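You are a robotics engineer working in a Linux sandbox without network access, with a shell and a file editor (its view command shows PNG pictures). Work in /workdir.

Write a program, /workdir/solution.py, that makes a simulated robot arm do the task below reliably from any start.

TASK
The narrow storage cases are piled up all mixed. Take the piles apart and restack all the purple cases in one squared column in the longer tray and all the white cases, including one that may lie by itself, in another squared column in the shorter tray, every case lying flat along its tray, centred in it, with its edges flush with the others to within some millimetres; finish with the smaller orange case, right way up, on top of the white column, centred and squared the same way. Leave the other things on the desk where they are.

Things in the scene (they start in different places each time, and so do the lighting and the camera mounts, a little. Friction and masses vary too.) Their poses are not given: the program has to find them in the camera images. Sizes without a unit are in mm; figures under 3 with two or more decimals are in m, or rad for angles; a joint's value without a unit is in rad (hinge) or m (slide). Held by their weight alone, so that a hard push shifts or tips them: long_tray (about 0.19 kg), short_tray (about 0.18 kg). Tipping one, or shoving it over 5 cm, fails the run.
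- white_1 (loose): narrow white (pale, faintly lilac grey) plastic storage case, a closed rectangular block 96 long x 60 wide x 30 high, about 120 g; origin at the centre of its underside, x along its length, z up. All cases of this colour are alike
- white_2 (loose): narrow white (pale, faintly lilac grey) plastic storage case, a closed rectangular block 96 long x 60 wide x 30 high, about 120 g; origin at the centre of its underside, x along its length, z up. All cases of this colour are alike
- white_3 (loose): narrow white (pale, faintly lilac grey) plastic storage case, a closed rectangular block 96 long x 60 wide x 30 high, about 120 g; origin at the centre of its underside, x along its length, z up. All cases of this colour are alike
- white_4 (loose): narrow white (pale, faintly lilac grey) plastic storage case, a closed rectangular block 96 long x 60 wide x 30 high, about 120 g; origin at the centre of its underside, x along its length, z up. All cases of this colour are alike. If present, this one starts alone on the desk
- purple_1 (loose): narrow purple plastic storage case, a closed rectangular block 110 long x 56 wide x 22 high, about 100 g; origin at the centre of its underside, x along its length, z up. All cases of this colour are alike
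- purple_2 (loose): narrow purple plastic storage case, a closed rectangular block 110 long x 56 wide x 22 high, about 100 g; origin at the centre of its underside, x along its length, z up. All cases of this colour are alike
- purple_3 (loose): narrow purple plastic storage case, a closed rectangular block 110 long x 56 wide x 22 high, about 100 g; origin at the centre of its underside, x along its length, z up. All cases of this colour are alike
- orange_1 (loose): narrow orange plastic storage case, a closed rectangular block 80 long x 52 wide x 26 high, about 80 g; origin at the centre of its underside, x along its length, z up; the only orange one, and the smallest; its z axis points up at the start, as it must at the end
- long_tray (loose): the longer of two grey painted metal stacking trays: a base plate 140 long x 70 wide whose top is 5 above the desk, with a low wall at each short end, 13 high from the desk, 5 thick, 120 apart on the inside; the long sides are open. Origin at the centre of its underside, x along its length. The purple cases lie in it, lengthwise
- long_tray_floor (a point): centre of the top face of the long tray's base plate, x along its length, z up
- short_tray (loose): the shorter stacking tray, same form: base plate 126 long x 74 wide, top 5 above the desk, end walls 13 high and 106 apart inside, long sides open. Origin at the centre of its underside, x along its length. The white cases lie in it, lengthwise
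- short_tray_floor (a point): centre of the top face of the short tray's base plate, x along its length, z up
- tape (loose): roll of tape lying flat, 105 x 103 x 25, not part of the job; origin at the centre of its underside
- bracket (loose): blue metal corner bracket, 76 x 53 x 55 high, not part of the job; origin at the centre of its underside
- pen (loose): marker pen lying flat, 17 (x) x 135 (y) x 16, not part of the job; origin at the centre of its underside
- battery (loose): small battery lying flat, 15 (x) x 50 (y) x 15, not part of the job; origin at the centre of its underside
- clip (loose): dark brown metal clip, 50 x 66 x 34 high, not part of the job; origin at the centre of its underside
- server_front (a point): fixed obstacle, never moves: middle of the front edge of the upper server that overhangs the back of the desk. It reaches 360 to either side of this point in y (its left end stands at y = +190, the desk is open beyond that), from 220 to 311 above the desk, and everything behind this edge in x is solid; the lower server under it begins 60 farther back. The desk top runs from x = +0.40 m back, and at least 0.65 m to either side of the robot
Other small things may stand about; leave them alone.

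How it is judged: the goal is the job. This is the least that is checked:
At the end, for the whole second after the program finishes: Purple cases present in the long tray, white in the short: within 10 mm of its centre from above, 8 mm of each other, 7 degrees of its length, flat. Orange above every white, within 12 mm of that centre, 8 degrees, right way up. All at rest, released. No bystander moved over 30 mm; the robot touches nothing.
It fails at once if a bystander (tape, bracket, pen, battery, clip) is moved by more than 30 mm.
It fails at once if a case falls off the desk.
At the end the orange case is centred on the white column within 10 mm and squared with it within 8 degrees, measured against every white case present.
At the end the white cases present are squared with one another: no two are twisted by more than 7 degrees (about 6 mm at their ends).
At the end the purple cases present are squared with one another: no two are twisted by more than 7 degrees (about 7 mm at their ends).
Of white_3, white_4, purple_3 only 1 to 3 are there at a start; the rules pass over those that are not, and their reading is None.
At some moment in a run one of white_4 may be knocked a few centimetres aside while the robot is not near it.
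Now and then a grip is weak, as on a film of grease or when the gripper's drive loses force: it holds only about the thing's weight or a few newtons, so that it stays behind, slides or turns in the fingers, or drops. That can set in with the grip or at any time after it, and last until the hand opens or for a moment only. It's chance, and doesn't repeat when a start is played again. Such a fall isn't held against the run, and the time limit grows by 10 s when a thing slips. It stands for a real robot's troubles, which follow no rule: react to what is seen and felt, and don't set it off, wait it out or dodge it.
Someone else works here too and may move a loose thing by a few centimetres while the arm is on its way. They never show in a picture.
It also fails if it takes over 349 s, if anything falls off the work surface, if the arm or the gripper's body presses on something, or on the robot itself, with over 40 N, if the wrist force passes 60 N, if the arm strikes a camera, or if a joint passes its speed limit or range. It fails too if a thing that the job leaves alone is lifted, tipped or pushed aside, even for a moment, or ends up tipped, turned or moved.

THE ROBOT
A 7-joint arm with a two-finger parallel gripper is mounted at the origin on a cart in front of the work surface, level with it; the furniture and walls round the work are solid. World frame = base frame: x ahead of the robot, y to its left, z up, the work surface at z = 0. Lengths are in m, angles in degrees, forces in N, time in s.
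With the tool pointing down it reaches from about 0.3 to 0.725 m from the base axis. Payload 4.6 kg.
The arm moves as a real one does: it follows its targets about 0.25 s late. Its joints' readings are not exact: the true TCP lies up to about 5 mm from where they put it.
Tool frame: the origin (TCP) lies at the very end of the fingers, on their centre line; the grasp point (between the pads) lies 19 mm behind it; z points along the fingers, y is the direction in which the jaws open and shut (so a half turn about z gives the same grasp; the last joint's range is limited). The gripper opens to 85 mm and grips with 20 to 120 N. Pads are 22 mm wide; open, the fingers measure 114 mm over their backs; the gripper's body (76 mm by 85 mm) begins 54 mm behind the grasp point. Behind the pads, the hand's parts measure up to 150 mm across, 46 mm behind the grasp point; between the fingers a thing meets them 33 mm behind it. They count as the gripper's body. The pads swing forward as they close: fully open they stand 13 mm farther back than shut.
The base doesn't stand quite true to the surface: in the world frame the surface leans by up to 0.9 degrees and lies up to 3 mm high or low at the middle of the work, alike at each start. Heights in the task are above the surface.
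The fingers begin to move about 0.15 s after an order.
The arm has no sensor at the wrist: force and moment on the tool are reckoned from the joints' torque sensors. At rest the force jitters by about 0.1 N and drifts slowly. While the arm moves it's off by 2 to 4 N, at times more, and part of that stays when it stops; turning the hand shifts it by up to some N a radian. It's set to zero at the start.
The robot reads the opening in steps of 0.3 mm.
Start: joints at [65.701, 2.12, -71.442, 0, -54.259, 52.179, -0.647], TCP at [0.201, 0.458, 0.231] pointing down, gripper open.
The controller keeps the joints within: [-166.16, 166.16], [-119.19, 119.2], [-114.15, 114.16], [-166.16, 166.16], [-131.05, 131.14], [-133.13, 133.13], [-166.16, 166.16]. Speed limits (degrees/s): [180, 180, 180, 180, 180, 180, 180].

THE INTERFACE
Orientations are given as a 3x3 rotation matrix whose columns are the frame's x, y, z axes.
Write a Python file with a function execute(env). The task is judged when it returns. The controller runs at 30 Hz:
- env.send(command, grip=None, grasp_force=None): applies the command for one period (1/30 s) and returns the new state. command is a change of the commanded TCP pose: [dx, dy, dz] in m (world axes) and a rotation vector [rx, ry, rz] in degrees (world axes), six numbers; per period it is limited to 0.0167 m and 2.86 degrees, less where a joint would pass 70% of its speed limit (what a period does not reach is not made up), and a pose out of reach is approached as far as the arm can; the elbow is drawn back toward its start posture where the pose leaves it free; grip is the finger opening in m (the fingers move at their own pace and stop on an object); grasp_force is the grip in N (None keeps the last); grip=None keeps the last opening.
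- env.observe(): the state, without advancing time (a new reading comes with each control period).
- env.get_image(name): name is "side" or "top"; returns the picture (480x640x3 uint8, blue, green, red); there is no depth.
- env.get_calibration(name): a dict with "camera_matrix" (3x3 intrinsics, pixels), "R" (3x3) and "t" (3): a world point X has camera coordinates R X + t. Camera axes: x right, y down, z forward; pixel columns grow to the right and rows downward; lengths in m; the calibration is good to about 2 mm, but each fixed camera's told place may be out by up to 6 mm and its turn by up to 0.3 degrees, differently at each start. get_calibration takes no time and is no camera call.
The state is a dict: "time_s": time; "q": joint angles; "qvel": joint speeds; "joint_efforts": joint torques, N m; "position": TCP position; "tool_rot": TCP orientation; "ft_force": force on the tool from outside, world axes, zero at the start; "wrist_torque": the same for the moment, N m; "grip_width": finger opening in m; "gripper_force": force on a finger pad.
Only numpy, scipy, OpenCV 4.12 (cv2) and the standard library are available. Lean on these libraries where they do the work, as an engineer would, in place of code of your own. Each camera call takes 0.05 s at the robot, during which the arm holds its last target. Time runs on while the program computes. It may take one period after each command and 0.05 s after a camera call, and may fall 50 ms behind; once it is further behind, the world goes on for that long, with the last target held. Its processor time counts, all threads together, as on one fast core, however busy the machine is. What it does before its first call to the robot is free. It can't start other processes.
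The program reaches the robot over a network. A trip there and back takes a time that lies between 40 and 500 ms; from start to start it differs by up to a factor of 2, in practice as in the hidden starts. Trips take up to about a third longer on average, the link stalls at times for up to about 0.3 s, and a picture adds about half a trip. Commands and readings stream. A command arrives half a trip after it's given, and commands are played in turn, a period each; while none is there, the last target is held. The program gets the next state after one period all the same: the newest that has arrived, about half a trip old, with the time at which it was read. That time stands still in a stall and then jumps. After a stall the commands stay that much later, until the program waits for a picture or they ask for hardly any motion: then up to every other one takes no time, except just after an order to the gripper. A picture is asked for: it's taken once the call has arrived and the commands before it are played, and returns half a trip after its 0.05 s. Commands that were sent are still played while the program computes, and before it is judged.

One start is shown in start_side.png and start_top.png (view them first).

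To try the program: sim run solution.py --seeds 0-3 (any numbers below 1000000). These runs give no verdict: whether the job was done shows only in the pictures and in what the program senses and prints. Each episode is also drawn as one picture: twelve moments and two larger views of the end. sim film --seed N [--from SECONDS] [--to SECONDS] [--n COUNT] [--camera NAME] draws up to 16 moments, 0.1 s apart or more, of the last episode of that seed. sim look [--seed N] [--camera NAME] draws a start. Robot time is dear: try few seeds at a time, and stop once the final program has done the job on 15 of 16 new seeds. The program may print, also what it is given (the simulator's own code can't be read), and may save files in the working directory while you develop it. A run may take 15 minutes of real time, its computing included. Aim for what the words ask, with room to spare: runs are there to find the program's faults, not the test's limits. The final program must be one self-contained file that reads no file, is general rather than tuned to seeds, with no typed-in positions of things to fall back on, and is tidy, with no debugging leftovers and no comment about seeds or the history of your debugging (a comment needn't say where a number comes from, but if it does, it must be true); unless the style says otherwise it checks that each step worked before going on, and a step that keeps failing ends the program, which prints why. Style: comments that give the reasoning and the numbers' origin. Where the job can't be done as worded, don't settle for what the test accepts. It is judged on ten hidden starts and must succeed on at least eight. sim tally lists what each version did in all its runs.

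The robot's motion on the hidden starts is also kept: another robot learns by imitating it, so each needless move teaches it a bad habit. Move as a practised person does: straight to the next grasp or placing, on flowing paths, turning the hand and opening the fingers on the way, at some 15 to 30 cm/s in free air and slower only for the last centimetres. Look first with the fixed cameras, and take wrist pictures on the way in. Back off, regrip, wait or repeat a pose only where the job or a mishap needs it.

View /workdir/start_side.png

View /workdir/start_top.png

```bash
cd /workdir; ls -la; sim --help; sim run --help; sim look --help; sim film --help; nproc; python3 -V; python3 -c "import matplotlib"
```

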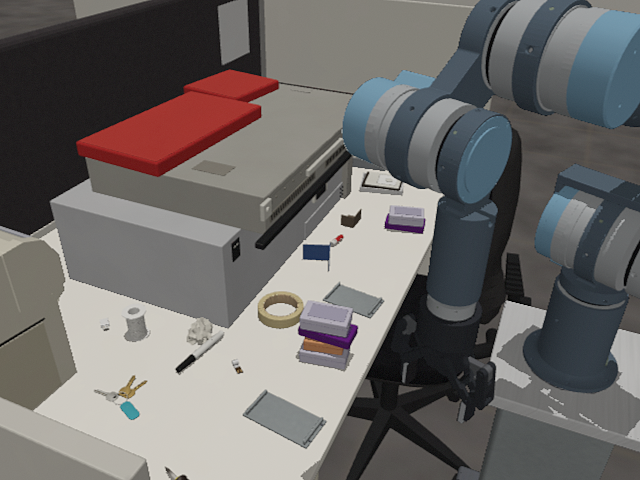

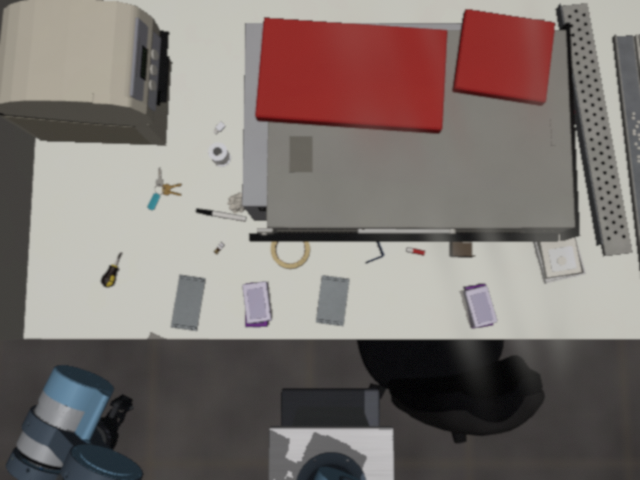

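```text
total 712
drwxr-xr-x  3 agent agent   4096 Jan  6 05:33 .
drwxr-xr-x 23 root  root    4096 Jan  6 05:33 ..
drwxr-xr-x  2 agent agent   4096 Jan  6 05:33 pics
-rw-r--r--  1 agent agent 417594 Jan  1  1970 start_side.png
-rw-r--r--  1 agent agent 297695 Jan  1  1970 start_top.png
usage: sim [-h] {run,look,film,tally} ...

positional arguments:
  {run,look,film,tally}

options:
  -h, --help            show this help message and exit
usage: sim run [-h] [--seeds SEEDS] [--film] program

positional arguments:
  program

options:
  -h, --help     show this help message and exit
  --seeds SEEDS
  --film
usage: sim look [-h] [--seed SEED] [--camera CAMERA]

options:
  -h, --help       show this help message and exit
  --seed SEED
  --camera CAMERA
usage: sim film [-h] [--seed SEED] [--from START] [--to STOP] [--n N]
                [--camera CAMERA]

options:
  -h, --help       show this help message and exit
  --seed SEED
  --from START
  --to STOP
  --n N
  --camera CAMERA
4
Python 3.13.15
Traceback (most recent call last):
  File "<string>", line 1, in <module>
    import matplotlib
ModuleNotFoundError: No module named 'matplotlib'
```

```bash
cd /workdir; mkdir -p data; cat > probe.py <<'E'
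import numpy as np, cv2, pickle, time, os
def execute(env):
    s=env.observe()
    d={'s':s}
    for n in ('top','side'):
        d[n]=[env.get_image(n) for _ in range(2)]
        d['c'+n]=env.get_calibration(n)
    print(s); print(d['ctop'],d['cside']); print(env.observe()['time_s'])
    k=len(os.listdir('/workdir/data'))
    pickle.dump(d,open(f'/workdir/data/p{k}.pkl','wb'))
E
time sim run probe.py --seeds 0-0; ls data pics; for i in 1 2; do sim look --seed $i; done; sim tally
```

```text
seed 0: ran (2.79 s)
  peaks (forces smoothed over 0.04 s; joint_speed as a share of its limit): {'wrist_N': 0.03, 'joint_speed': 0.0}
  printed:
    {'time_s': 0.0, 'q': array([ 6.57003545e+01,  2.12669912e+00, -7.14588442e+01,  3.56298726e-03,
           -5.42698017e+01,  5.21775121e+01, -6.46323019e-01]), 'qvel': array([-0.05246019, -0.06677127, -0.02324321,  0.02344299, -0.02909423,
            0.02416705, -0.00865814]), 'joint_efforts': array([ 3.23020282e-01, -5.59509155e+01,  4.82719797e+01, -2.97320047e+00,
            5.23782781e+00,  4.22050967e-02,  8.37583322e-03]), 'position': array([0.20050261, 0.45784744, 0.23105787]), 'tool_rot': array([[ 4.01216530e-01,  9.15983194e-01, -2.90343487e-04],
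           [ 9.15983061e-01, -4.01216630e-01, -4.98117027e-04],
           [-5.72757461e-04, -6.60969308e-05, -9.99999834e-01]]), 'ft_force': array([0., 0., 0.]), 'wrist_torque': array([-0.00432738, -0.00279911, -0.00650907]), 'gripper_force': 0.0, 'grip_width': 0.085374}
    {'camera_matrix': array([[593.86864369,   0.        , 330.29056222],
           [  0.        , 593.86864369, 247.52980529],
           [  0.        ,   0.        ,   1.        ]]), 'R': array([[ 0.0026976 , -0.99997175, -0.00701549],
           [-0.99508789, -0.00199004, -0.09897544],
           [ 0.09895869,  0.00724803, -0.99506515]]), 't': array([0.01298447, 0.60329274, 1.49955755])} {'camera_matrix': array([[586.25528388,   0.        , 319.0134577 ],
           [  0.        , 586.25528388, 234.78895868],
           [  0.        ,   0.        ,   1.        ]]), 'R': array([[-0.92678885, -0.37478001, -0.02454336],
           [-0.17122137,  0.47976494, -0.86052824],
           [ 0.33428382, -0.79332563, -0.50881114]]), 't': array([0.52661873, 0.24749611, 1.21391049])}
    1.375
1 run
data:
p0.pkl

pics:
picture: /workdir/pics/look_1.png
picture: /workdir/pics/look_2.png
version 1, probe.py: 1 runs, on seeds 0; peak wrist force 0 N, highest fall 0 mm, largest shift of a thing to be left alone 0 mm
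The program as it stands hasn't run.

real	0m5.294s
user	0m0.024s
sys	0m0.000s
```

View /workdir/pics/look_1.png

View /workdir/pics/look_2.png

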